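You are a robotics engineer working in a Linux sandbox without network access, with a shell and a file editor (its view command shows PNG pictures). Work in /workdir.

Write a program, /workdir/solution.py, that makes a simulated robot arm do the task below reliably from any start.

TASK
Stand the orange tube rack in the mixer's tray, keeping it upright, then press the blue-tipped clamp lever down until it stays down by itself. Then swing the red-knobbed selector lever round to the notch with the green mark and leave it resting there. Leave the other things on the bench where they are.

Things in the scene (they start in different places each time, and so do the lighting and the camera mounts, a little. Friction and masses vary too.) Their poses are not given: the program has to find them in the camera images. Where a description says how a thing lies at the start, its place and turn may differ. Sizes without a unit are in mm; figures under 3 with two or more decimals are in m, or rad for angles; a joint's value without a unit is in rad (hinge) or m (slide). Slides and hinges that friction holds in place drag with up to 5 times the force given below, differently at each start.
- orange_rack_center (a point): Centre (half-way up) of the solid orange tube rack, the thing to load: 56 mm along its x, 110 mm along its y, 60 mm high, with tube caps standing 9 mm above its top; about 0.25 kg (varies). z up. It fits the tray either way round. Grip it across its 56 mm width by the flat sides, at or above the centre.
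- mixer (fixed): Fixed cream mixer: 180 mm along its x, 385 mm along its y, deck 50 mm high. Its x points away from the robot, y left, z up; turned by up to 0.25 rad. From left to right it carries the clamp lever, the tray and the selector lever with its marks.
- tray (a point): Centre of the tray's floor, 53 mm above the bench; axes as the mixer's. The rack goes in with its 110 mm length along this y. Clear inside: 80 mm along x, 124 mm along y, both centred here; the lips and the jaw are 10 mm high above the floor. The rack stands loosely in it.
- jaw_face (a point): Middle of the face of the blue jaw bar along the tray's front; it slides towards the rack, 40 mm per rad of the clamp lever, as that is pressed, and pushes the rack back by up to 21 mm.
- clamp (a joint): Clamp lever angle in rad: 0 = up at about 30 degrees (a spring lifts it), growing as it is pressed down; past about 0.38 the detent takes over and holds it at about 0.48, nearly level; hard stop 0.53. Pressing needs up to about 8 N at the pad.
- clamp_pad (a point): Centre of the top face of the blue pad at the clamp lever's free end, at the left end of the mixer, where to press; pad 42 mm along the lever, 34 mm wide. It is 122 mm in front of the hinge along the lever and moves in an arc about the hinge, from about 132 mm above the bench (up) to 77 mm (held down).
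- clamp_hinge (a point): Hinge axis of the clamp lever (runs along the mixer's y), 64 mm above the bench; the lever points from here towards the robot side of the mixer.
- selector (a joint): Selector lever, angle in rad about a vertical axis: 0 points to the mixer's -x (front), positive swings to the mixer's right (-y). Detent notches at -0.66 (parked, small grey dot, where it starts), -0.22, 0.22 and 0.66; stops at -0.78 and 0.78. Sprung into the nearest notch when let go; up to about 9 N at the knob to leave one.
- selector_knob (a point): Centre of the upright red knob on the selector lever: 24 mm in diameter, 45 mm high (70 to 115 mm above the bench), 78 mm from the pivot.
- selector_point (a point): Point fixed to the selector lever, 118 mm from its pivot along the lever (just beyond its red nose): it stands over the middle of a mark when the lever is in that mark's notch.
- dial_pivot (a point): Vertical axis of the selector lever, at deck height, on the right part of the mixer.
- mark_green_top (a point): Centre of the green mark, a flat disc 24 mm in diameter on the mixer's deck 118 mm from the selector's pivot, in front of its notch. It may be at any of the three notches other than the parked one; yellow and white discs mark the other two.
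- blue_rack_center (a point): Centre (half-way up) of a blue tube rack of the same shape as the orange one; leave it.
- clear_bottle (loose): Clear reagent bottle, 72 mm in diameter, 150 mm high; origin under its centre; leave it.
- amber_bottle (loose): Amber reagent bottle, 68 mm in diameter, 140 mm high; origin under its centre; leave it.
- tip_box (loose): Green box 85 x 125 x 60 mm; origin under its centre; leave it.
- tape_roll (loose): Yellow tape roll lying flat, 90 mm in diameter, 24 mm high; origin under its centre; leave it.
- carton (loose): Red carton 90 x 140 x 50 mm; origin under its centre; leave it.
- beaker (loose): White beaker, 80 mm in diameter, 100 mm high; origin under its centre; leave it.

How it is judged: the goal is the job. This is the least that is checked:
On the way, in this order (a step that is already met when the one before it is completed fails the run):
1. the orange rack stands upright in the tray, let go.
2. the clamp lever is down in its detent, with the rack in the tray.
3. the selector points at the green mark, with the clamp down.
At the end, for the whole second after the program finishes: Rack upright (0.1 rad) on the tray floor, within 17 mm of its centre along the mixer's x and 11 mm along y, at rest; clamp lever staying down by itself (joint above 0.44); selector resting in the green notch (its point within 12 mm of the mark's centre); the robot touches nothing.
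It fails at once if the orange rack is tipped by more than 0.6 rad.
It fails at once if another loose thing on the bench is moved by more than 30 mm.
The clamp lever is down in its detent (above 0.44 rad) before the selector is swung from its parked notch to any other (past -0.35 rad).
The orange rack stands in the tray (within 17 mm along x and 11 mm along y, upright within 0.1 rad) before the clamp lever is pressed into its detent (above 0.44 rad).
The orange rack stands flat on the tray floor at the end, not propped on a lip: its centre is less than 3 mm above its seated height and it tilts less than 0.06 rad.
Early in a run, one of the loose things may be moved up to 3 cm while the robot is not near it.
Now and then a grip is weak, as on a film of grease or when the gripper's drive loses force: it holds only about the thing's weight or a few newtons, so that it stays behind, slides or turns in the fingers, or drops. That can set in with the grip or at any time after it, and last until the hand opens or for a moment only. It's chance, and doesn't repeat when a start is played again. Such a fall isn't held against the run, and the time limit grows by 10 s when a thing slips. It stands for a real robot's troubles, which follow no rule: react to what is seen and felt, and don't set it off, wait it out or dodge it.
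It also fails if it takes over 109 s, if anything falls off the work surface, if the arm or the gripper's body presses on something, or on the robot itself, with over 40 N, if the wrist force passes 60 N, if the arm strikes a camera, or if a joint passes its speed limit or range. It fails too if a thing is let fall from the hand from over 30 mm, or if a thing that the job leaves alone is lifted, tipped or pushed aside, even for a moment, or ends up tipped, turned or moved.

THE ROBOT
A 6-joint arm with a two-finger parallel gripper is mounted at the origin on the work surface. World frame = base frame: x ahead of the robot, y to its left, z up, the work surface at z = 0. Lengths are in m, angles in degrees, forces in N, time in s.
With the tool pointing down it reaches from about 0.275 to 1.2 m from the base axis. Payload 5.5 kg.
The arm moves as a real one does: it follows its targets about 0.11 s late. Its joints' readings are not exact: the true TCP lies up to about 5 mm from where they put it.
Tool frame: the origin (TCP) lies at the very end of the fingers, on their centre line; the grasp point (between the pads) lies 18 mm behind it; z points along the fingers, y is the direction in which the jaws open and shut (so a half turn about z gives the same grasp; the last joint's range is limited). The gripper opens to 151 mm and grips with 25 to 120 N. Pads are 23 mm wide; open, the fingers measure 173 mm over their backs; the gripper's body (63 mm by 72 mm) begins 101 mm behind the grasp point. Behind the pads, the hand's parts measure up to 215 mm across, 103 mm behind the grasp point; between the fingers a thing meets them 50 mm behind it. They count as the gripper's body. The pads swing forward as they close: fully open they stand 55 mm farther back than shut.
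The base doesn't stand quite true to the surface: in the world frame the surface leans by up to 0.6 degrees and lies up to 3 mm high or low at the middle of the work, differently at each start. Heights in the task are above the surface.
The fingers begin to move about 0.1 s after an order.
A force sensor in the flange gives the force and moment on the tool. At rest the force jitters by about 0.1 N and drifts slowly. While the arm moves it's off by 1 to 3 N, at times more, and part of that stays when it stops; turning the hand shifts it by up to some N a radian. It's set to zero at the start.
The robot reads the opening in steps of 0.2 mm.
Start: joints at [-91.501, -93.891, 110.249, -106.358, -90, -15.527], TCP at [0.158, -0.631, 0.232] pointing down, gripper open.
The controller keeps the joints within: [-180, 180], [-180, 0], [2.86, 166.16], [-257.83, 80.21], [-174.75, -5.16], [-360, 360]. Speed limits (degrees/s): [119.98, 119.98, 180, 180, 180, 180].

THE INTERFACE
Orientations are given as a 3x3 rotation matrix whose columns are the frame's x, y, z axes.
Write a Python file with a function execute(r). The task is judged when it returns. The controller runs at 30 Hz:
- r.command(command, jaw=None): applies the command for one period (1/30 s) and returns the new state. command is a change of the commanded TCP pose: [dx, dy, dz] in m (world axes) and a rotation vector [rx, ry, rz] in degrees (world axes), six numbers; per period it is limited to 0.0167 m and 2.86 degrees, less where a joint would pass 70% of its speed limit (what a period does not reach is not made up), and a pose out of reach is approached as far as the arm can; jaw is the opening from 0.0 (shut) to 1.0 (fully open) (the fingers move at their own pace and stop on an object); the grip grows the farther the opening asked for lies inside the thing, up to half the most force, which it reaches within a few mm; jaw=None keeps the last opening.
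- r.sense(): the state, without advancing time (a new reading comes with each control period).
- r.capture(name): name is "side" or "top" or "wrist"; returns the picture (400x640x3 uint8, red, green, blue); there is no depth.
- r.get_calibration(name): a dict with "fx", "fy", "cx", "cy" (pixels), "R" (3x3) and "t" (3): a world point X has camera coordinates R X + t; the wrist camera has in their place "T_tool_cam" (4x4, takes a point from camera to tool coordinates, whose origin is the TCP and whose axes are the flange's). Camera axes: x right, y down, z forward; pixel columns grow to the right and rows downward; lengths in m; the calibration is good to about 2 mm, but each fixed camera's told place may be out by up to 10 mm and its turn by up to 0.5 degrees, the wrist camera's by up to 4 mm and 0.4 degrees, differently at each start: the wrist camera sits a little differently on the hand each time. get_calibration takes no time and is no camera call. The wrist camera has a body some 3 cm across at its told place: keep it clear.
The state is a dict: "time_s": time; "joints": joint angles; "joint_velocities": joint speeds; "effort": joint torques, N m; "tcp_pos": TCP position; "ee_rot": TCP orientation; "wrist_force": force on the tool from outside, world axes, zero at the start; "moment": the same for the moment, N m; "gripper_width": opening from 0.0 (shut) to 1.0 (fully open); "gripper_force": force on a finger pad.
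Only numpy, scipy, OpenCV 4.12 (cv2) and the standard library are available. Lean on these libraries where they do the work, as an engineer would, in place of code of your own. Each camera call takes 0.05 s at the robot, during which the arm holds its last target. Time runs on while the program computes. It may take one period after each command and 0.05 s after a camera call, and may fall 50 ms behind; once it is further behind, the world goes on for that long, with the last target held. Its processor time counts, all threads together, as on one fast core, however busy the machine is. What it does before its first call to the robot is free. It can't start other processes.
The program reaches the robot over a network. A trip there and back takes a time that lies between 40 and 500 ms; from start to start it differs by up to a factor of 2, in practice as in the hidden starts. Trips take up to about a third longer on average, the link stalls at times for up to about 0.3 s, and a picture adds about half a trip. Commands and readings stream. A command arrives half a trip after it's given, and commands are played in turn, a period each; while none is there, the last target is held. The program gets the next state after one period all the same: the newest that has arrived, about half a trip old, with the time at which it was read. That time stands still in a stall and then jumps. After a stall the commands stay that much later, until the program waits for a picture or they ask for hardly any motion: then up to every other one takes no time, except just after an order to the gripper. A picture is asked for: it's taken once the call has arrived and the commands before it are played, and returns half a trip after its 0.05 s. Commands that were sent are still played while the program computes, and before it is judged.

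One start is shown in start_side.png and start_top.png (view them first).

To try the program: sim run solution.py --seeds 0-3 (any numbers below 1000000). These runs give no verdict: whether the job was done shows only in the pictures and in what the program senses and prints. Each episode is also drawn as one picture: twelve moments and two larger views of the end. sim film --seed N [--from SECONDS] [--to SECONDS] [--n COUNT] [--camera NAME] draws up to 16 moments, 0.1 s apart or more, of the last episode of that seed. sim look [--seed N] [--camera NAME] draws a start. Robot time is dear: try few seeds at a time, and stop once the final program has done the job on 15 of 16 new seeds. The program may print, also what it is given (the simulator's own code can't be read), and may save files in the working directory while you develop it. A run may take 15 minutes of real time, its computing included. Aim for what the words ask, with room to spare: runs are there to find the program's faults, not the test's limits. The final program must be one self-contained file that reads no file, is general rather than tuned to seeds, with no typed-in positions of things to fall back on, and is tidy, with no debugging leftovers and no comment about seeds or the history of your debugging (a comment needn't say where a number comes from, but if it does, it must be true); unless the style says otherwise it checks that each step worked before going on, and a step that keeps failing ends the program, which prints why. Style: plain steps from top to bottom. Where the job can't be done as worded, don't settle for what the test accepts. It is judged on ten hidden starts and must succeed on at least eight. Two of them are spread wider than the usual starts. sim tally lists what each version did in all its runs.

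View /workdir/start_side.png

View /workdir/start_top.png

```bash
cd /workdir; ls -la; sim --help; sim run --help; sim look --help; sim film --help; nproc; python3 -V
```

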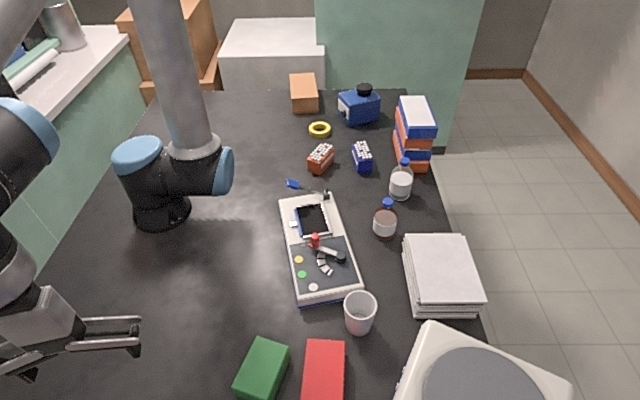

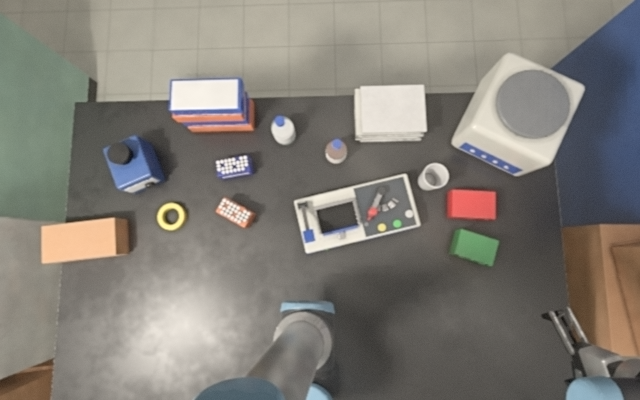

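```text
total 680
drwxr-xr-x  3 agent agent   4096 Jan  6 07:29 .
drwxr-xr-x 23 root  root    4096 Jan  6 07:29 ..
drwxr-xr-x  2 agent agent   4096 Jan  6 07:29 pics
-rw-r--r--  1 agent agent 369679 Jan  1  1970 start_side.png
-rw-r--r--  1 agent agent 309874 Jan  1  1970 start_top.png
usage: sim [-h] {run,look,film,tally} ...

positional arguments:
  {run,look,film,tally}

options:
  -h, --help            show this help message and exit
usage: sim run [-h] [--seeds SEEDS] [--film] program

positional arguments:
  program

options:
  -h, --help     show this help message and exit
  --seeds SEEDS
  --film
usage: sim look [-h] [--seed SEED] [--camera CAMERA]

options:
  -h, --help       show this help message and exit
  --seed SEED
  --camera CAMERA
usage: sim film [-h] [--seed SEED] [--from START] [--to STOP] [--n N]
                [--camera CAMERA]

options:
  -h, --help       show this help message and exit
  --seed SEED
  --from START
  --to STOP
  --n N
  --camera CAMERA
4
Python 3.13.15
```

```bash
cd /workdir; for s in 1 2 3 4 5 6; do sim look --seed $s --camera top; done; sim look --seed 1 --camera wrist; ls pics; python3 -c "import cv2,scipy,numpy;print(cv2.__version__,scipy.__version__)"; python3 -c "import matplotlib"; sim tally
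```

```text
picture: /workdir/pics/look_1.png
picture: /workdir/pics/look_2.png
picture: /workdir/pics/look_3.png
picture: /workdir/pics/look_4.png
picture: /workdir/pics/look_5.png
picture: /workdir/pics/look_6.png
picture: /workdir/pics/look_7.png
look_1.png
look_2.png
look_3.png
look_4.png
look_5.png
look_6.png
look_7.png
4.12.0 1.16.1
no runs yet
Traceback (most recent call last):
  File "<string>", line 1, in <module>
    import matplotlib
ModuleNotFoundError: No module named 'matplotlib'
```

```bash
cd /workdir; python3 -c "
import cv2,numpy as np
I=[cv2.imread(f'pics/look_{i}.png') for i in range(1,8)]
print([i.shape for i in I])
cv2.imwrite('m.png',np.vstack([np.hstack(I[i:i+2]) for i in (0,2,4)]))"
```

View /workdir/m.png

View /workdir/pics/look_7.png

```text
[(400, 640, 3), (400, 640, 3), (400, 640, 3), (400, 640, 3), (400, 640, 3), (400, 640, 3), (400, 640, 3)]
```

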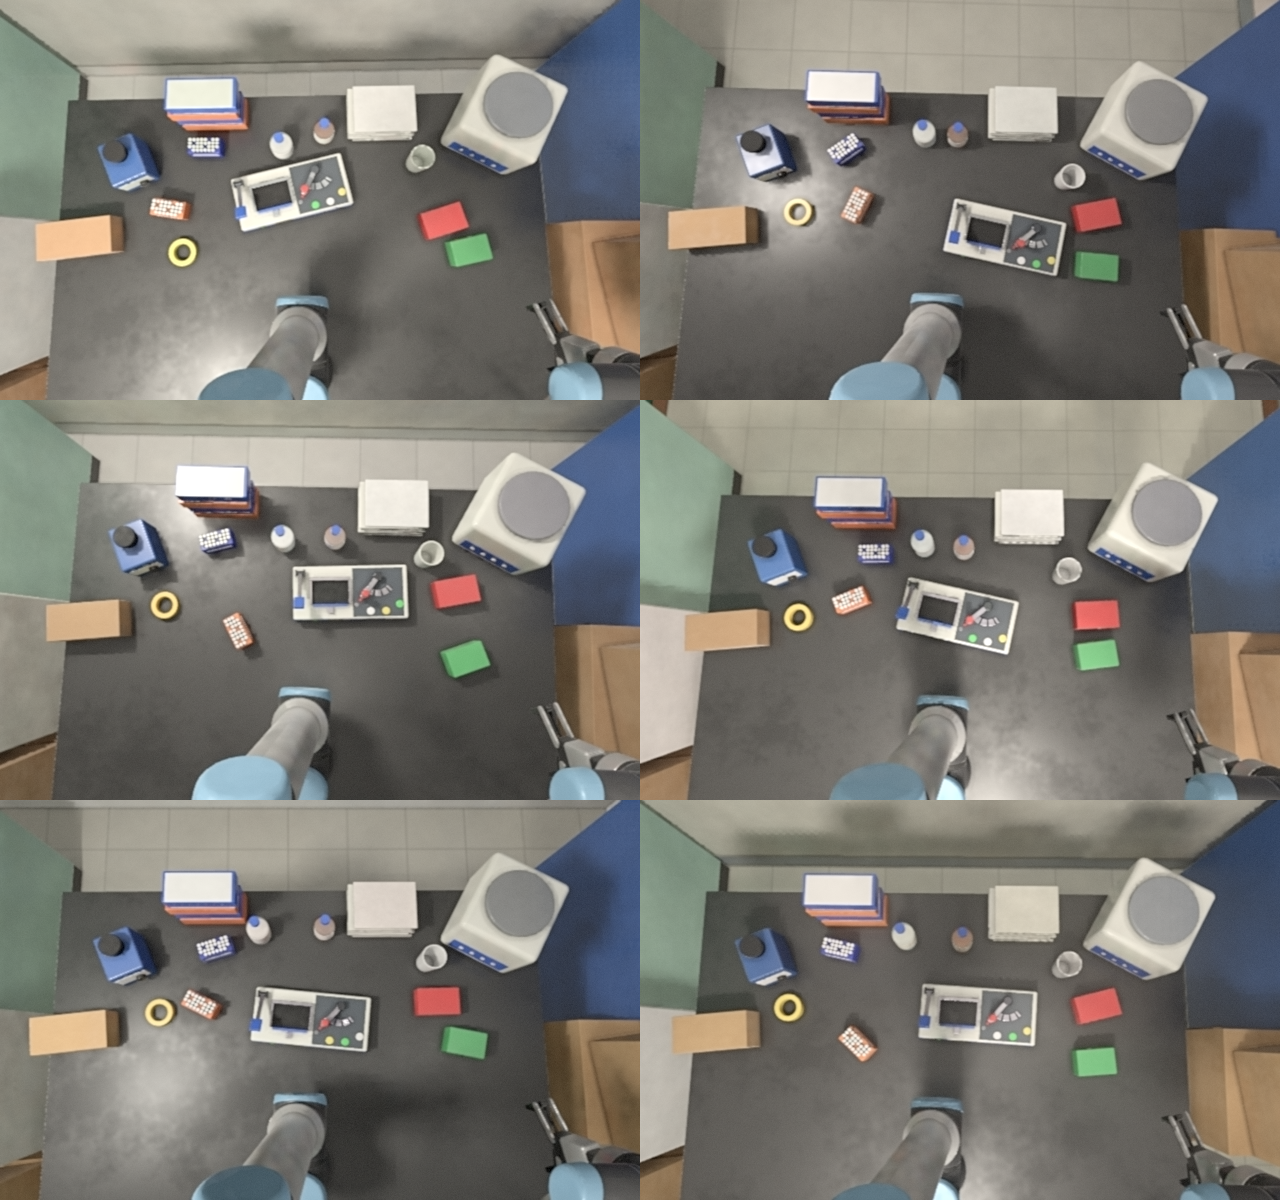

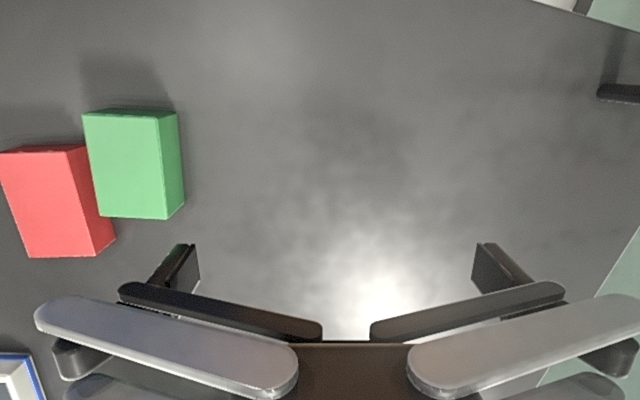

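```bash
cd /workdir; mkdir -p d; cat > probe0.py <<'E'
import numpy as np, cv2, pickle
def execute(r):
    np.set_printoptions(precision=4,suppress=True)
    s=r.sense(); print(s)
    for n in ('top','side','wrist'):
        print(n,r.get_calibration(n))
    for n in ('top','side','wrist'):
        r.capture(n); print(r.sense()['time_s'])
    for i in range(40):
        s=r.command([0,0,0.002,0,0,0],0.0); print(round(s['time_s'],3),s['tcp_pos'],s['gripper_width'],s['gripper_force'],s['wrist_force'])
E
sim run probe0.py --seeds 0
```

```text
seed 0: ran (4.2 s)
  peaks (forces smoothed over 0.04 s; joint_speed as a share of its limit): {'wrist_N': 0.94, 'joint_speed': 0.04}
  printed:
    {'time_s': 0.0, 'joints': array([ -91.5016,  -93.8907,  110.2489, -106.3581,  -90.0001,  -15.5277]), 'joint_velocities': array([ 0.0818, -0.0463, -0.137 , -0.1116, -0.1249, -0.0271]), 'effort': array([ -0.1555, -39.9141, -47.2546,  -4.5454,   0.0114,   0.0062]), 'tcp_pos': array([ 0.1575, -0.6306,  0.232 ]), 'ee_rot': array([[ 0.2424, -0.9702, -0.    ],
           [-0.9702, -0.2424,  0.    ],
           [-0.    ,  0.    , -1.    ]]), 'wrist_force': array([0., 0., 0.]), 'moment': array([-0.0001, -0.0009,  0.0005]), 'gripper_force': 0.0, 'gripper_width': 0.9994827586206897}
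    top {'fx': 360.5688098622631, 'fy': 360.5688098622631, 'cx': 320.05542880098716, 'cy': 198.5309022259869, 'R': array([[-0.0102, -0.9999, -0.0039],
           [-0.993 ,  0.0106, -0.1176],
           [ 0.1177,  0.0027, -0.993 ]]), 't': array([-0.0653,  0.5691,  1.1802])}
    side {'fx': 371.03213970380546, 'fy': 371.03213970380546, 'cx': 320.80231480499765, 'cy': 201.20098671626707, 'R': array([[ 1.    , -0.0014,  0.0029],
           [ 0.0011, -0.693 , -0.721 ],
           [ 0.0031,  0.721 , -0.6929]]), 't': array([-0.5573,  0.0256,  1.2557])}
    wrist {'fx': 350.0597646693092, 'fy': 350.0597646693092, 'cx': 317.25676485241854, 'cy': 201.02523996712233, 'T_tool_cam': array([[ 0.    , -0.9336, -0.3582,  0.0977],
           [ 1.    ,  0.0002, -0.0004, -0.0122],
           [ 0.0004, -0.3582,  0.9336, -0.2223],
           [ 0.    ,  0.    ,  0.    ,  1.    ]])}
    0.3167
    0.775
    1.2
    1.233 [ 0.1575 -0.6306  0.232 ] 0.9994827586206897 0.0 [-0.0642 -0.1443 -0.1701]
    1.325 [ 0.1575 -0.6306  0.232 ] 0.9994827586206897 0.0 [ 0.0199 -0.0791 -0.0636]
    1.35 [ 0.1575 -0.6306  0.232 ] 0.9994827586206897 0.0 [ 0.1219 -0.2105  0.0908]
    1.375 [ 0.1575 -0.6306  0.232 ] 0.9994827586206897 0.0 [ 0.1542 -0.0891 -0.0458]
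    1.408 [ 0.1575 -0.6306  0.232 ] 0.9994827586206897 0.0 [ 0.2563  0.0437 -0.0198]
    1.45 [ 0.1575 -0.6306  0.232 ] 0.9994827586206897 0.0 [-0.0316  0.0121  0.0725]
    1.483 [ 0.1575 -0.6306  0.232 ] 0.9994827586206897 0.0 [-0.098  -0.0249  0.0665]
    1.517 [ 0.1575 -0.6306  0.232 ] 0.9994827586206897 0.0 [-0.0461 -0.0321 -0.0038]
    1.542 [ 0.1575 -0.6306  0.232 ] 0.9994827586206897 0.0 [ 0.157  -0.1146 -0.1358]
    1.558 [ 0.1575 -0.6306  0.2321] 0.9994827586206897 0.0 [-0.1393 -0.0828 -0.7117]
    1.592 [ 0.1575 -0.6305  0.2325] 0.9994827586206897 0.0 [-0.0556  0.3401 -1.0123]
    1.625 [ 0.1575 -0.6304  0.2336] 0.9921551724137931 0.0 [ 0.1291  0.3265 -0.3608]
    1.65 [ 0.1575 -0.6304  0.2347] 0.9760344827586208 0.0 [ 0.3493  0.6218 -0.5567]
    1.683 [ 0.1575 -0.6305  0.2364] 0.9525862068965518 0.0 [-0.3684  0.2635 -0.6838]
    1.717 [ 0.1575 -0.6305  0.2384] 0.9276724137931034 0.0 [ 0.2195  0.7549 -0.5673]
    1.775 [ 0.1575 -0.6306  0.2419] 0.8749137931034483 0.0 [-0.2072  0.7234 -0.5655]
    1.808 [ 0.1575 -0.6306  0.2439] 0.8412068965517242 0.0 [-0.1524  0.2791 -0.6832]
    1.825 [ 0.1575 -0.6306  0.2449] 0.8236206896551725 0.0 [ 0.078   0.1429 -0.1568]
    1.842 [ 0.1575 -0.6306  0.2459] 0.8060344827586208 0.0 [-0.1051  0.0913 -0.4909]
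    1.875 [ 0.1575 -0.6306  0.2479] 0.7679310344827587 0.0 [-0.0055  0.1614 -0.4605]
    1.908 [ 0.1575 -0.6306  0.2499] 0.726896551724138 0.0 [ 0.19   -0.1985 -0.4422]
    1.983 [ 0.1575 -0.6306  0.2544] 0.6287068965517242 0.0 [ 0.0611 -0.0647 -0.4495]
    2.017 [ 0.1575 -0.6306  0.2564] 0.5832758620689656 0.0 [-0.2458  0.058  -0.6575]
    2.025 [ 0.1575 -0.6306  0.2569] 0.5715517241379311 0.0 [ 0.179   0.3794 -1.1092]
    2.042 [ 0.1575 -0.6306  0.2579] 0.5525000000000001 0.0 [ 0.3248  0.243  -0.9375]
    2.075 [ 0.1575 -0.6306  0.2599] 0.5158620689655172 0.0 [-0.1865 -0.0751 -0.8637]
    2.108 [ 0.1575 -0.6307  0.2619] 0.4806896551724138 0.0 [-0.1896  0.2455 -0.6508]
    2.142 [ 0.1575 -0.6306  0.2639] 0.4455172413793104 0.0 [-0.3555  0.6039 -0.636 ]
    2.175 [ 0.1575 -0.6307  0.2659] 0.41034482758620694 0.0 [-0.6052  0.1877 -0.5868]
    2.208 [ 0.1575 -0.6306  0.2679] 0.3751724137931035 0.0 [-1.1745  0.1985 -0.4288]
    2.267 [ 0.1575 -0.6306  0.2714] 0.31215517241379315 0.0 [-0.411   0.2849 -0.0743]
    2.3 [ 0.1575 -0.6307  0.2734] 0.27698275862068966 0.0 [-0.2782  0.7499 -0.1808]
    2.35 [ 0.1575 -0.6307  0.2761] 0.22422413793103452 0.0 [ 0.0721 -0.0871  0.3698]
    2.383 [ 0.1575 -0.6308  0.2772] 0.18905172413793103 0.0 [-0.3648 -0.2346 -0.6541]
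    2.425 [ 0.1575 -0.6307  0.2785] 0.14508620689655172 0.0 [-0.1954  0.2155 -1.3492]
    2.458 [ 0.1575 -0.6306  0.2799] 0.10991379310344827 0.0 [-0.0714  0.2443 -1.2238]
    2.492 [ 0.1575 -0.6306  0.2816] 0.07474137931034483 0.0 [-0.4906 -0.079  -1.2637]
    2.5 [ 0.1575 -0.6306  0.282 ] 0.06448275862068965 0.0 [-0.2877 -0.0306 -0.9253]
    2.508 [ 0.1575 -0.6306  0.2825] 0.0556896551724138 0.0 [-0.5249 -0.3696 -1.1779]
    2.542 [ 0.1575 -0.6306  0.2844] 0.020517241379310346 0.0 [-0.8891 -0.0165 -0.3822]
seed 0 drawn, picture: /workdir/pics/film_1_0.png
1 run
```

```bash
cd /workdir; cat > probe1.py <<'E'
import numpy as np, cv2, pickle, os, time
from scipy.spatial.transform import Rotation as Rot
def down(yaw):
    c,s=np.cos(yaw),np.sin(yaw)
    return np.array([[c,s,0],[s,-c,0],[0,0,-1.]])
def execute(r):
    s=r.sense(); P=[s['tcp_pos'].copy(), s['ee_rot'].copy()]
    log=[]
    def snap(n):
        im=r.capture(n); s=r.sense(); log.append((n,im,r.get_calibration(n),s))
    def move(p,yaw,T,jaw=None):
        p0,R0=P; rv=Rot.from_matrix(down(yaw)@R0.T).as_rotvec(degrees=True); n=int(T*30)
        u=np.linspace(0,1,n+1); u=u*u*(3-2*u)
        for d in np.diff(u): r.command(np.r_[(np.array(p)-p0)*d,rv*d],jaw)
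        for i in range(15): s=r.command(np.zeros(6))
        P[:]=np.array(p),down(yaw); print(s['time_s'],s['tcp_pos']-p,s['joints'].round(),s['wrist_force'].round(1))
    snap('top');snap('side');snap('wrist')
    move([0.45,-0.3,0.3],-0.7,2.2)
    move([0.48,-0.16,0.22],0,1.5);snap('wrist')
    move([0.48,-0.16,0.22],np.pi/2,2);snap('wrist')
    move([0.48,-0.06,0.16],np.pi/2,1);snap('wrist');snap('side');snap('top')
    move([0.48,-0.06,0.2],0,2);snap('wrist')
    move([0.48,-0.22,0.17],0,1);snap('wrist')
    move([0.48,-0.12,0.2],-np.pi/2,2);snap('wrist')
    move([0.52,0.22,0.2],-1,2);snap('wrist')
    move([0.52,0.22,0.12],-1,1);snap('wrist')
    move([0.52,0.22,0.15],-1,1.5,0.0);snap('wrist')
    pickle.dump(log,open('d/p1.pkl','wb'))
E
sim run probe1.py --seeds 0; python3 -c "
import pickle,cv2,numpy as np
L=pickle.load(open('d/p1.pkl','rb'))
I=[l[1][...,::-1] for l in L[3:]]
I.append(I[0]*0)
cv2.imwrite('m.png',np.vstack([np.hstack(I[i:i+2]) for i in (0,2,4)]))
cv2.imwrite('m2.png',np.vstack([np.hstack(I[i:i+2]) for i in (6,8,10)]))"
```

View /workdir/m.png

View /workdir/m2.png

```text
seed 0: ran (28.96 s)
  peaks (forces smoothed over 0.04 s; joint_speed as a share of its limit): {'wrist_N': 3.46, 'joint_speed': 0.41}
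  printed:
    3.9417 [-3.70119263e-05 -4.57335640e-05  1.12448245e-05] [ -52. -107.  113.  -97.  -90.  -12.] [-5.9 -0.5 -0.3]
    5.9417 [-4.61384778e-05 -2.51198701e-05  9.73685251e-06] [ -39. -109.  123. -104.  -90.  -39.] [-9.6 -5.2 -0.1]
    8.9333 [ 1.00593393e-06 -2.54920268e-06 -1.60887644e-07] [ -39. -109.  123. -104.  -90. -129.] [ -5.8 -16.9  -0.1]
    10.8333 [-1.15756082e-04 -2.26522056e-04  9.62622253e-05] [ -28. -109.  130. -110.  -90. -118.] [ -5.6 -16.8  -0.1]
    14.7083 [ 9.25209243e-06 -6.76012065e-06  6.87852591e-06] [ -28. -111.  127. -106.  -90.  -28.] [-9.8 -5.  -0.6]
    16.65 [-4.00007692e-05  9.24045147e-05 -2.90259533e-05] [ -44. -105.  126. -111.  -90.  -44.] [-10.   -4.7  -0.1]
    19.575 [ 1.65440319e-05 -7.14740473e-05  4.67220802e-06] [ -35. -110.  126. -106.  -90.   55.] [ 2.4 -0.4  0.1]
    22.5333 [-2.72979337e-05 -6.20813464e-05 -8.14804103e-06] [   5. -102.  120. -109.  -90.   62.] [-2.9  0.1 -0.1]
    24.4833 [-7.28699404e-05 -1.29122226e-05  2.12016833e-04] [   5.  -98.  126. -118.  -90.   62.] [-3.1  0.1  0.2]
    26.9167 [ 3.46745180e-05  2.65409497e-06 -3.44792767e-04] [   5. -100.  124. -114.  -90.   62.] [-3.1  0.2 -0.3]
seed 0 drawn, picture: /workdir/pics/film_2_0.png
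1 run
```

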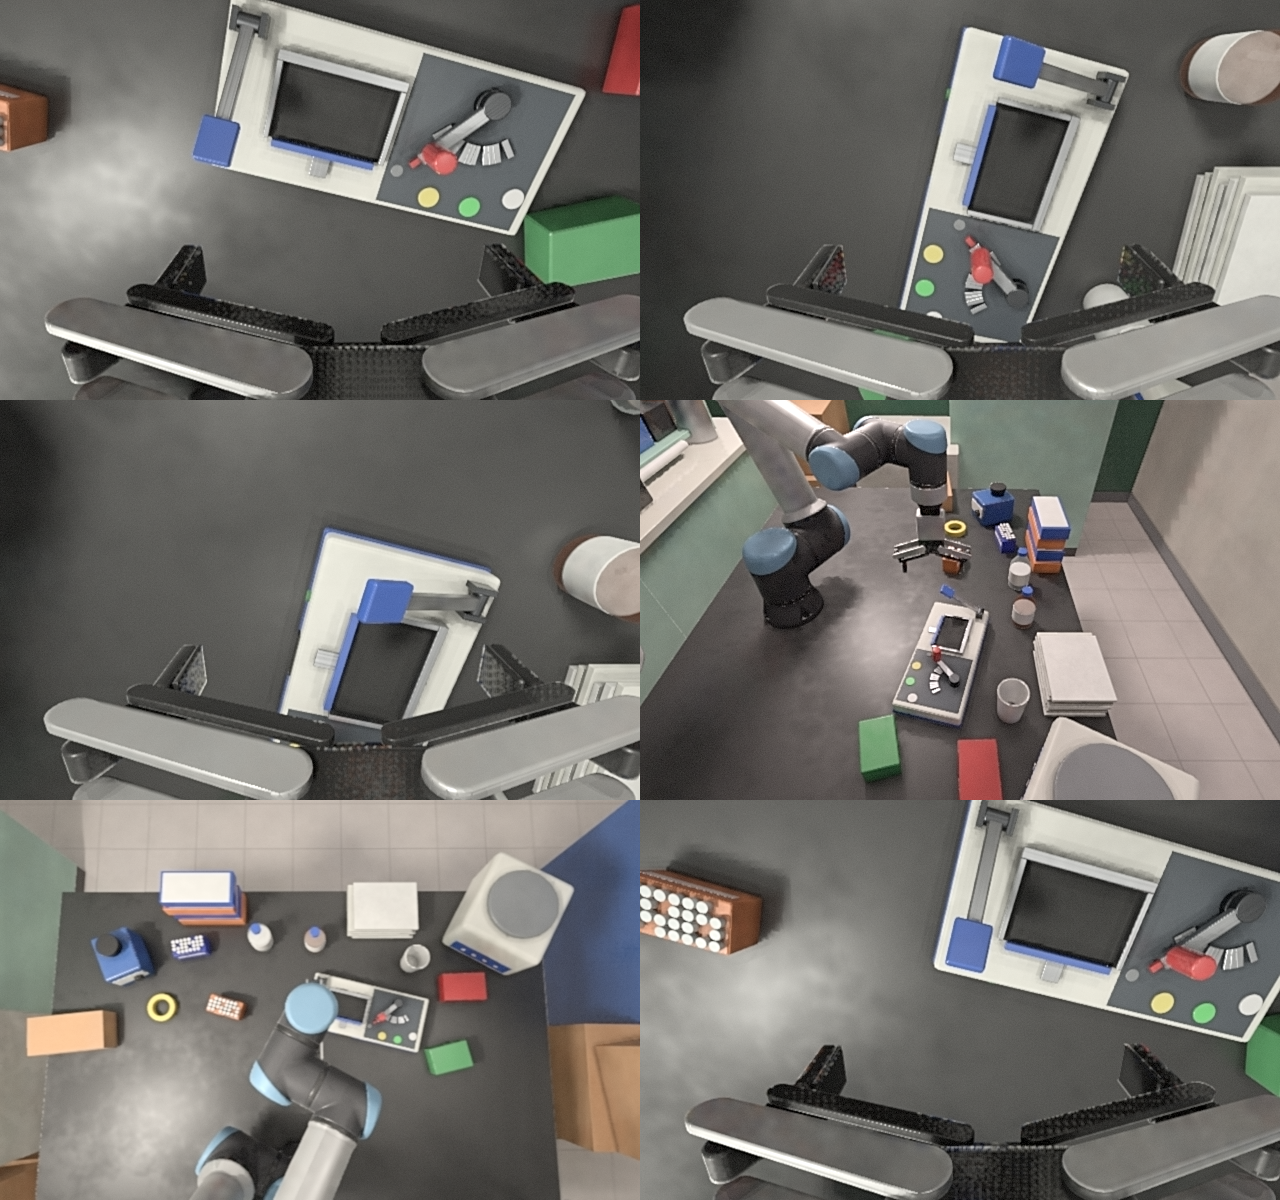

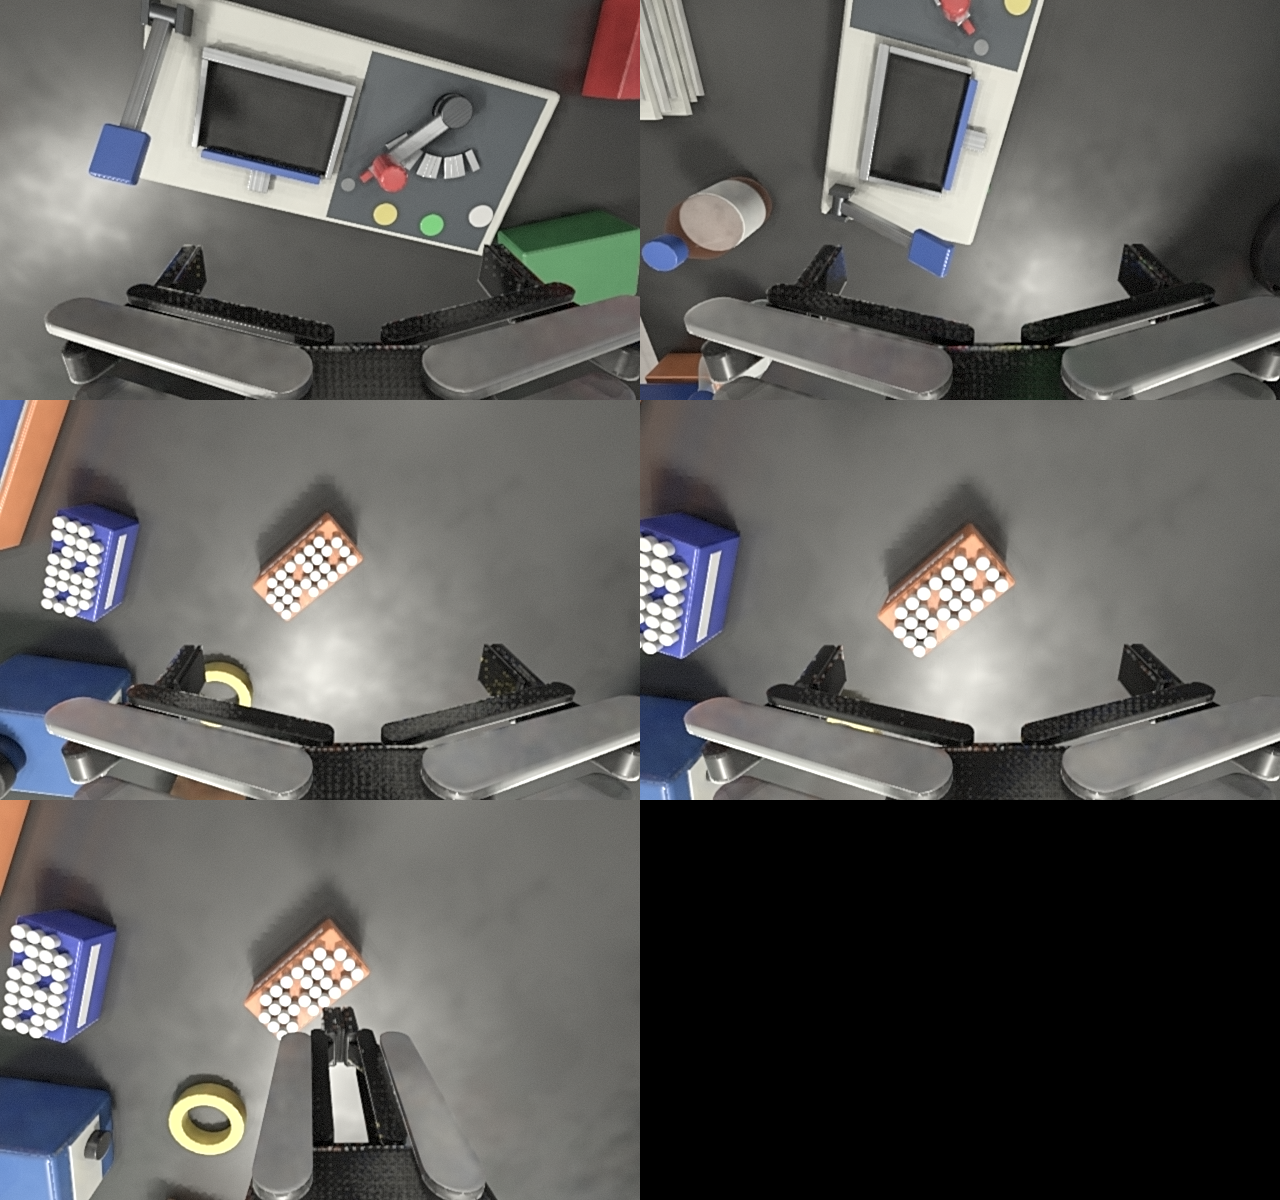

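```bash
cd /workdir; cat > u.py <<'E'
import pickle,cv2,numpy as np
def cam(l):
    n,im,c,s=l
    K=np.array([[c['fx'],0,c['cx']],[0,c['fy'],c['cy']],[0,0,1]])
    if n=='wrist':
        T=np.eye(4);T[:3,:3]=s['ee_rot'];T[:3,3]=s['tcp_pos'];T=np.linalg.inv(T@c['T_tool_cam']);return K,T[:3,:3],T[:3,3]
    return K,c['R'],c['t']
def rect(l,cen,yaw,z,sx,sy,res):
    K,R,t=cam(l)
    x=(sx/2-np.arange(int(sx/res))*res)[:,None]; y=(sy/2-np.arange(int(sy/res))*res)[None]
    c,s=np.cos(yaw),np.sin(yaw)
    P=np.stack([cen[0]+c*x-s*y,cen[1]+s*x+c*y,z+0*x*y],-1)
    q=(P@R.T+t)@K.T; q=(q[...,:2]/q[...,2:]).astype('f4')
    return cv2.remap(l[1],q[...,0],q[...,1],cv2.INTER_CUBIC)
def bp(l,uv,z):
    K,R,t=cam(l);C=-R.T@t;d=R.T@np.linalg.inv(K)@np.r_[uv,1];return C+d*(z-C[2])/d[2]
E
python3 -c "
from u import *
L=pickle.load(open('d/p1.pkl','rb'))
a,b,c=[bp(L[3],p,.05) for p in ((584,91),(514,234),(218,167))];print(a,b,c,np.linalg.norm(a-b),np.linalg.norm(c-b))
cen=(a+c)/2;yaw=np.arctan2(*(c-b)[1::-1])-np.pi/2;print(cen,yaw)
I=[rect(L[i],cen,yaw,.05,.22,.44,.0004)[...,::-1].copy() for i in (3,4,10,9)]
for im in I:
  for k in range(0,1100,50): cv2.line(im,(k,0),(k,550),(0,255,255) if k==550 else (90,60,0),1)
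  for k in range(25,550,50): cv2.line(im,(0,k),(1100,k),(0,255,255) if k==275 else (90,60,0),1)
cv2.imwrite('m.png',np.vstack(I[:2]));cv2.imwrite('m2.png',np.vstack(I[2:]))
cv2.imwrite('m3.png',np.vstack([cv2.resize(L[i][1][90:280,210:400,::-1],None,fx=4,fy=4,interpolation=cv2.INTER_CUBIC) for i in (12,)]))
"
```

View /workdir/m.png

View /workdir/m2.png

View /workdir/m3.png

```text
[ 0.55345463 -0.4333493   0.05      ] [ 0.3832606  -0.39265626  0.05      ] [ 0.4693531  -0.03279001  0.05      ] 0.17499123120905014 0.3700211297026321
[ 0.51140387 -0.23306965  0.05      ] -0.2348212339729434
```

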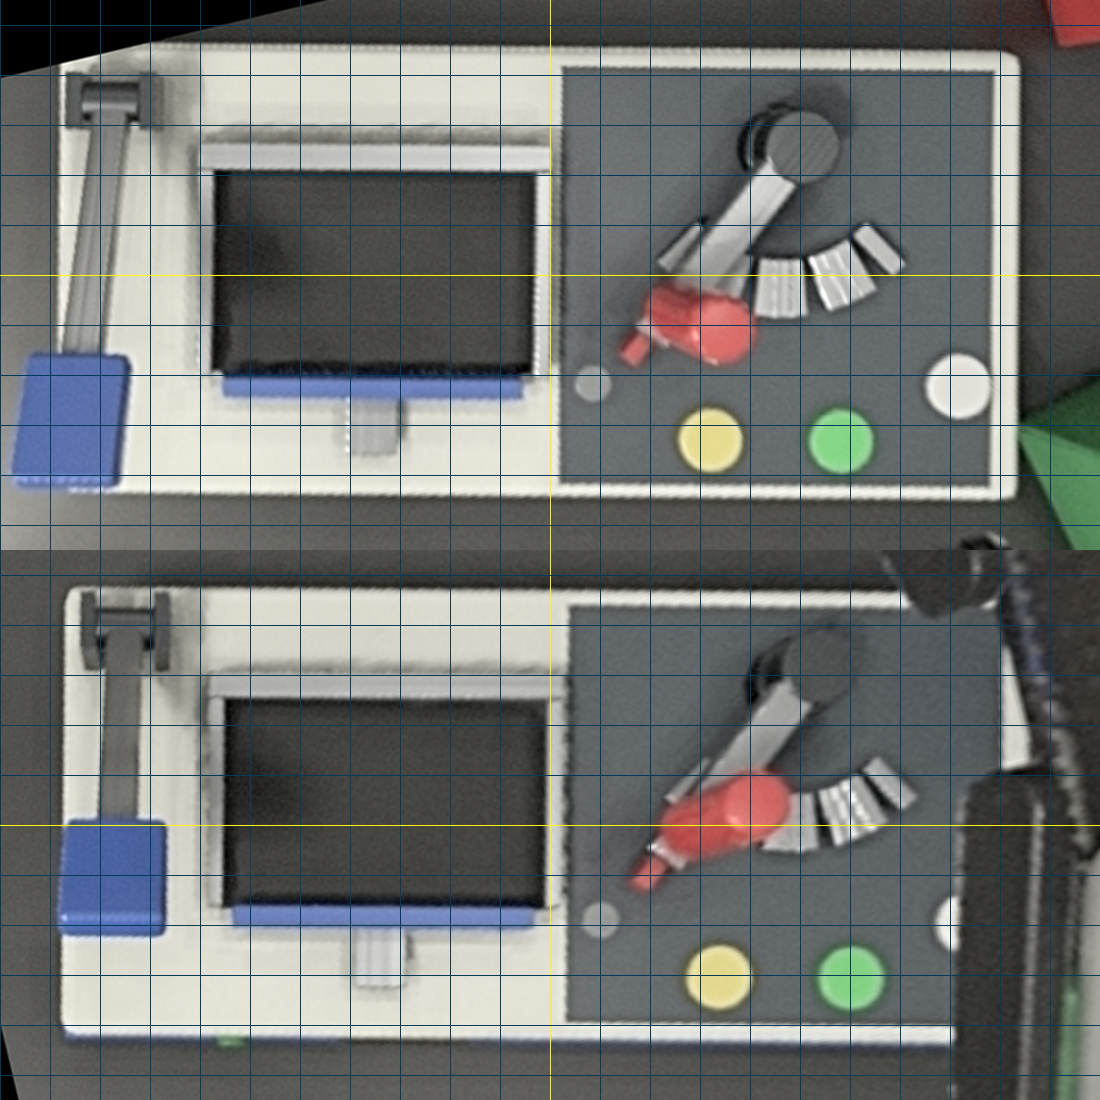

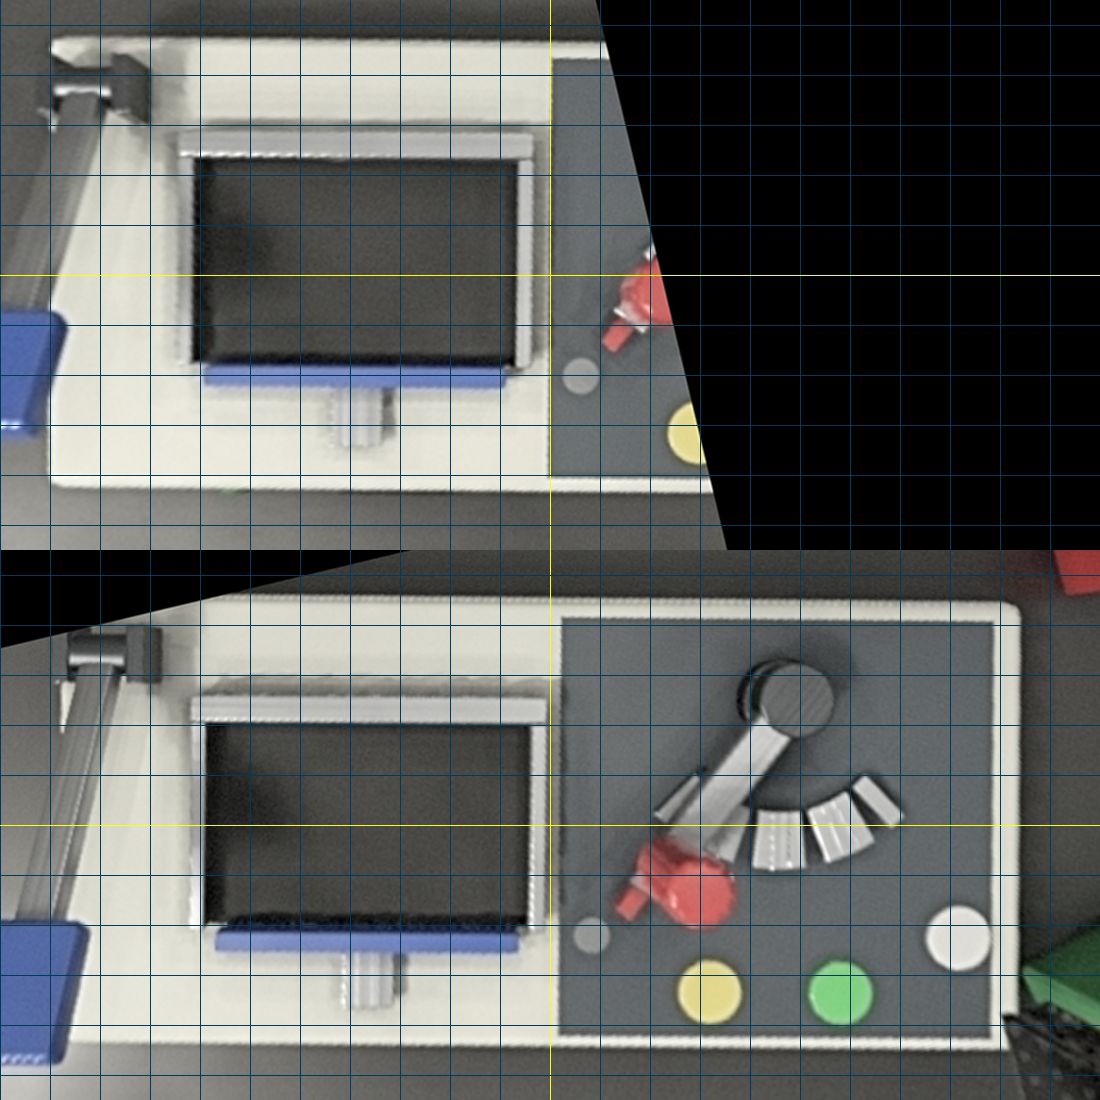

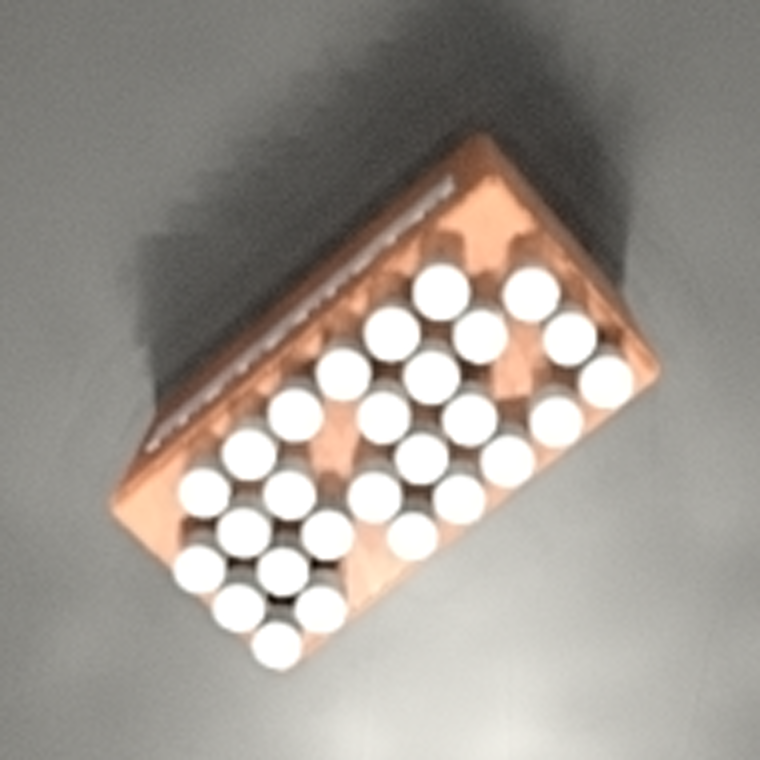

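```bash
cd /workdir; cat > cal.py <<'E'
from u import *
from scipy.optimize import least_squares
from scipy.spatial.transform import Rotation as Rot
from scipy.ndimage import map_coordinates
np.set_printoptions(precision=2,suppress=True,linewidth=150)
L=pickle.load(open('d/p1.pkl','rb'))
V=[L[i] for i in (3,4,8,9,10)]
def T6(v):
    T=np.eye(4);T[:3,:3]=Rot.from_rotvec(v[3:]).as_matrix();T[:3,3]=v[:3];return T
def model(g):
    x0,x1,y0,y1,px,py,hx,hy,rad=g;P=[];N=[];D=[]
    def rect(x0,x1,y0,y1,z,sg,drop):
        for a,b,n in (((x0,y0),(x0,y1),(-1,0)),((x1,y0),(x1,y1),(1,0)),((x0,y0),(x1,y0),(0,-1)),((x0,y1),(x1,y1),(0,1))):
            for p in np.linspace(a,b,24)[2:-2]: P.append([*p,z]);N.append([sg*n[0],sg*n[1],0]);D.append(drop)
    rect(-hx,hx,-hy,hy,0,1,1);rect(x0,x1,y0,y1,0.0005,-1,0)
    for a in (-.22,.22,.66):
        for t in np.arange(12)*np.pi/6:
            P.append([px-.118*np.cos(a)+rad*np.cos(t),py-.118*np.sin(a)+rad*np.sin(t),.001]);N.append([np.cos(t),np.sin(t),0]);D.append(0)
    return np.array(P),np.array(N),np.array(D)
def camT(l,x):
    s=l[3];T=np.eye(4);T[:3,:3]=s['ee_rot'];T[:3,3]=s['tcp_pos'];return np.linalg.inv(T@l[2]['T_tool_cam']@T6(x[6:12]))@T6(x[:6])
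def pr(l,x,P):
    T=camT(l,x);q=P@T[:3,:3].T+T[:3,3];c=l[2];q=q[:,:2]/q[:,2:];q=q*(1+x[21]+x[22]*(q**2).sum(1,keepdims=True));return q*c['fx']+[c['cx'],c['cy']]
x=np.r_[.5135,-.229,.05,0,0,-.24,np.zeros(6),-.085,.082,-.182,-.0095,.047,-.095,.09,.1925,.012,0,0]
for rng in (8,5,3,2,2):
    obs=[]
    for l in V:
        P,N,D=model(x[12:21]);C=np.linalg.inv(camT(l,x))[:3,3]
        u=pr(l,x,P);tn=pr(l,x,P+1e-3*np.cross(N,[0,0,1]))-u;n=np.c_[-tn[:,1],tn[:,0]];n/=np.linalg.norm(n,axis=1)[:,None];n*=np.sign(((pr(l,x,P+1e-3*N)-u)*n).sum(1))[:,None]
        s=np.arange(-rng,rng+.01,.1);S=u[:,None]+s[None,:,None]*n[:,None]
        G=l[1][...,1].astype('f4');f=lambda S:map_coordinates(G,[S[...,1],S[...,0]],order=3)
        g=f(S-n[:,None])-f(S+n[:,None]);k=g.argmax(1)
        ok=(g.max(1)>50)&(k>0)&(k<len(s)-1)&(u[:,1]<245)&(u.min(1)>8)&(u[:,0]<632)&((D==0)|(((C-P)*N).sum(1)<0))
        obs.append((ok,S[np.arange(len(k)),k],n))
    def res(x):
        P=model(x[12:21])[0]
        return np.concatenate([((pr(l,x,P)-q)*n).sum(1)[ok] for l,(ok,q,n) in zip(V,obs)]+[x[6:9]/.003*.3,x[9:12]/.005*.3,[(x[18]-.09)*1e3,(x[19]-.1925)*1e3,x[21]*100,x[22]*10]])
    R=least_squares(res,x,loss='cauchy',f_scale=.4,x_scale=.01);x=R.x
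    print(x*1000,np.median(abs(R.fun)),[o[0].sum() for o in obs])
I=[]
for l in V:
    X,Y=np.meshgrid(.1-np.arange(500)*.0004,.2-np.arange(1000)*.0004,indexing='ij')
    q=pr(l,x,np.c_[X.ravel(),Y.ravel(),0*X.ravel()+.013]).reshape(500,1000,2).astype('f4')
    I.append(cv2.remap(l[1],q[...,0],q[...,1],cv2.INTER_CUBIC)[...,::-1])
M=np.median([I[0],I[1],I[2],I[4]],0).astype('u1');cv2.imwrite('m.png',M)
for im in I: 
    g=im[...,1].astype(float);print([ (100-.4*(a+.5+np.argmax(s*np.diff(g[a:b,280:380].mean(1))))).round(1) for a,b,s in((135,180,-1),(330,360,1))],[(200-.4*(a+.5+np.argmax(s*np.diff(g[200:300,a:b].mean(0))))).round(1) for a,b,s in((160,220,-1),(460,505,1))])
# pad and knob by triangulation
def tri(uv):
    return least_squares(lambda p:np.concatenate([pr(V[i],x,p[None])[0]-u for i,u in uv]),[0,0,.05])
uv=[]
for i,l in enumerate(V):
    h=cv2.cvtColor(l[1],cv2.COLOR_RGB2HSV);m=cv2.inRange(h,(100,100,90),(125,255,255));n,lab,st,c=cv2.connectedComponentsWithStats(m)
    e=pr(l,x,np.array([[-.035,.17,.082]]))[0];k=min((k for k in range(1,n) if st[k,4]>300),key=lambda k:np.linalg.norm(c[k]-e));uv.append((i,c[k]))
R=tri(uv);print('pad',R.x*1000,R.fun)
pickle.dump(x,open('d/x.pkl','wb'))
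# caps
for i in (11,12):
    l=L[i];m=(l[1].min(2)>245).astype('u1');m=cv2.erode(m,np.ones((3,3)));n,lab,st,c=cv2.connectedComponentsWithStats(m);c=c[(st[:,4]>15)&(st[:,4]<200)&(c[:,1]<260)&(c[:,0]>230)&(c[:,0]<380)]
    T=np.linalg.inv(camT(l,np.r_[np.zeros(6),x[6:]]));k=l[2];d=np.c_[(c-[k['cx'],k['cy']])/k['fx']/(1+x[21]),np.ones(len(c))]@T[:3,:3].T;p=(T[:3,3]+d*((x[2]+.019-T[2,3])/d[:,2])[:,None])[:,:2]
    (cx,cy),wh,a=cv2.minAreaRect((p*1000).astype('f4'));a=np.radians(a);print(len(c),cx,cy,wh,a);q=(p*1000-[cx,cy])@np.array([[np.cos(a),-np.sin(a)],[np.sin(a),np.cos(a)]]);print(np.sort(q[:,0]),np.sort(q[:,1]))
for i in (0,5+2): print(bp(L[i],(330,190),.05),bp(L[i],(330,240),.05))
E
python3 cal.py
```

View /workdir/m.png

```text
[ 516.72 -228.03   52.92   -6.89    2.87 -249.88    1.21   -2.8    -0.75   -1.92   -4.17    6.56  -84.29   81.85 -180.62   -9.13   48.9   -95.24
   89.71  191.26   12.35   -5.44   -3.73] 0.19736287392693164 [np.int64(187), np.int64(68), np.int64(150), np.int64(173), np.int64(69)]
[ 516.74 -227.94   53.2    -7.08    1.84 -249.94    1.31   -2.34   -0.69   -0.81   -4.61    6.76  -84.27   81.82 -180.57   -9.16   48.91  -95.13
   89.66  191.2    12.43   -5.82   -4.42] 0.17393641158274983 [np.int64(187), np.int64(69), np.int64(151), np.int64(169), np.int64(66)]
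[ 516.75 -227.97   53.07   -6.69    1.99 -250.02    1.35   -2.36   -0.69   -0.77   -4.73    6.76  -84.3    81.82 -180.61   -9.15   48.9   -95.11
   89.67  191.23   12.42   -5.6    -4.43] 0.185356730699404 [np.int64(181), np.int64(69), np.int64(151), np.int64(169), np.int64(64)]
[ 516.74 -227.96   53.15   -6.73    2.03 -250.03    1.31   -2.31   -0.69   -0.72   -4.63    6.77  -84.28   81.81 -180.6    -9.13   48.91  -95.12
   89.66  191.22   12.43   -5.71   -4.41] 0.13125231690390762 [np.int64(188), np.int64(69), np.int64(151), np.int64(169), np.int64(62)]
[ 516.75 -227.97   53.07   -6.63    1.98 -249.99    1.32   -2.36   -0.69   -0.78   -4.66    6.75  -84.3    81.81 -180.61   -9.13   48.9   -95.11
   89.66  191.23   12.43   -5.57   -4.34] 0.1865799203599193 [np.int64(188), np.int64(69), np.int64(151), np.int64(169), np.int64(62)]
[np.float64(39.8), np.float64(-40.6)] [np.float64(127.8), np.float64(3.8)]
[np.float64(40.2), np.float64(-39.8)] [np.float64(127.8), np.float64(3.4)]
[np.float64(40.2), np.float64(-40.6)] [np.float64(127.4), np.float64(3.4)]
[np.float64(39.8), np.float64(-40.6)] [np.float64(128.6), np.float64(3.8)]
[np.float64(40.2), np.float64(-40.6)] [np.float64(129.0), np.float64(3.8)]
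pad [-39.35 166.08  79.29] [-0.17  0.21  0.94  0.71 -1.06 -0.96  0.7   1.14  0.38  0.32]
27 537.1260375976562 237.7887725830078 (92.74203491210938, 36.47372055053711) 1.2817614563177793
[-46.37 -46.33 -45.93 -33.   -32.97 -32.89 -19.94 -19.91 -19.91 -19.82  -6.83  -6.81  -6.61  -6.48   6.46   6.49   6.65  19.54  19.6   19.81  32.81
  33.01  33.06  33.07  46.13  46.31  46.37] [-18.24 -18.16 -18.11 -18.11 -18.07 -18.03  -6.12  -6.12  -6.03  -5.96  -5.96  -5.95  -5.91   5.95   6.02   6.11   6.15   6.16   6.19   6.24  18.03
  18.07  18.19  18.21  18.23  18.24  18.24]
27 536.1238403320312 237.9556121826172 (92.84925079345703, 36.695030212402344) 1.2823113990828807
[-46.42 -46.34 -46.21 -33.2  -33.11 -33.02 -19.97 -19.95 -19.83 -19.82  -6.93  -6.87  -6.65  -6.64   6.42   6.47   6.55  19.67  19.77  19.86  32.76
  33.    33.04  33.19  46.38  46.41  46.42] [-18.35 -18.34 -18.26 -18.26 -18.17 -18.04  -6.18  -6.1   -6.01  -6.01  -6.    -5.96  -5.95   5.95   6.     6.04   6.15   6.17   6.2    6.25  18.16
  18.2   18.23  18.23  18.33  18.35  18.35]
[ 0.59 -0.1   0.05] [ 0.43 -0.1   0.05]
[ 0.59 -0.1   0.05] [ 0.43 -0.1   0.05]
```

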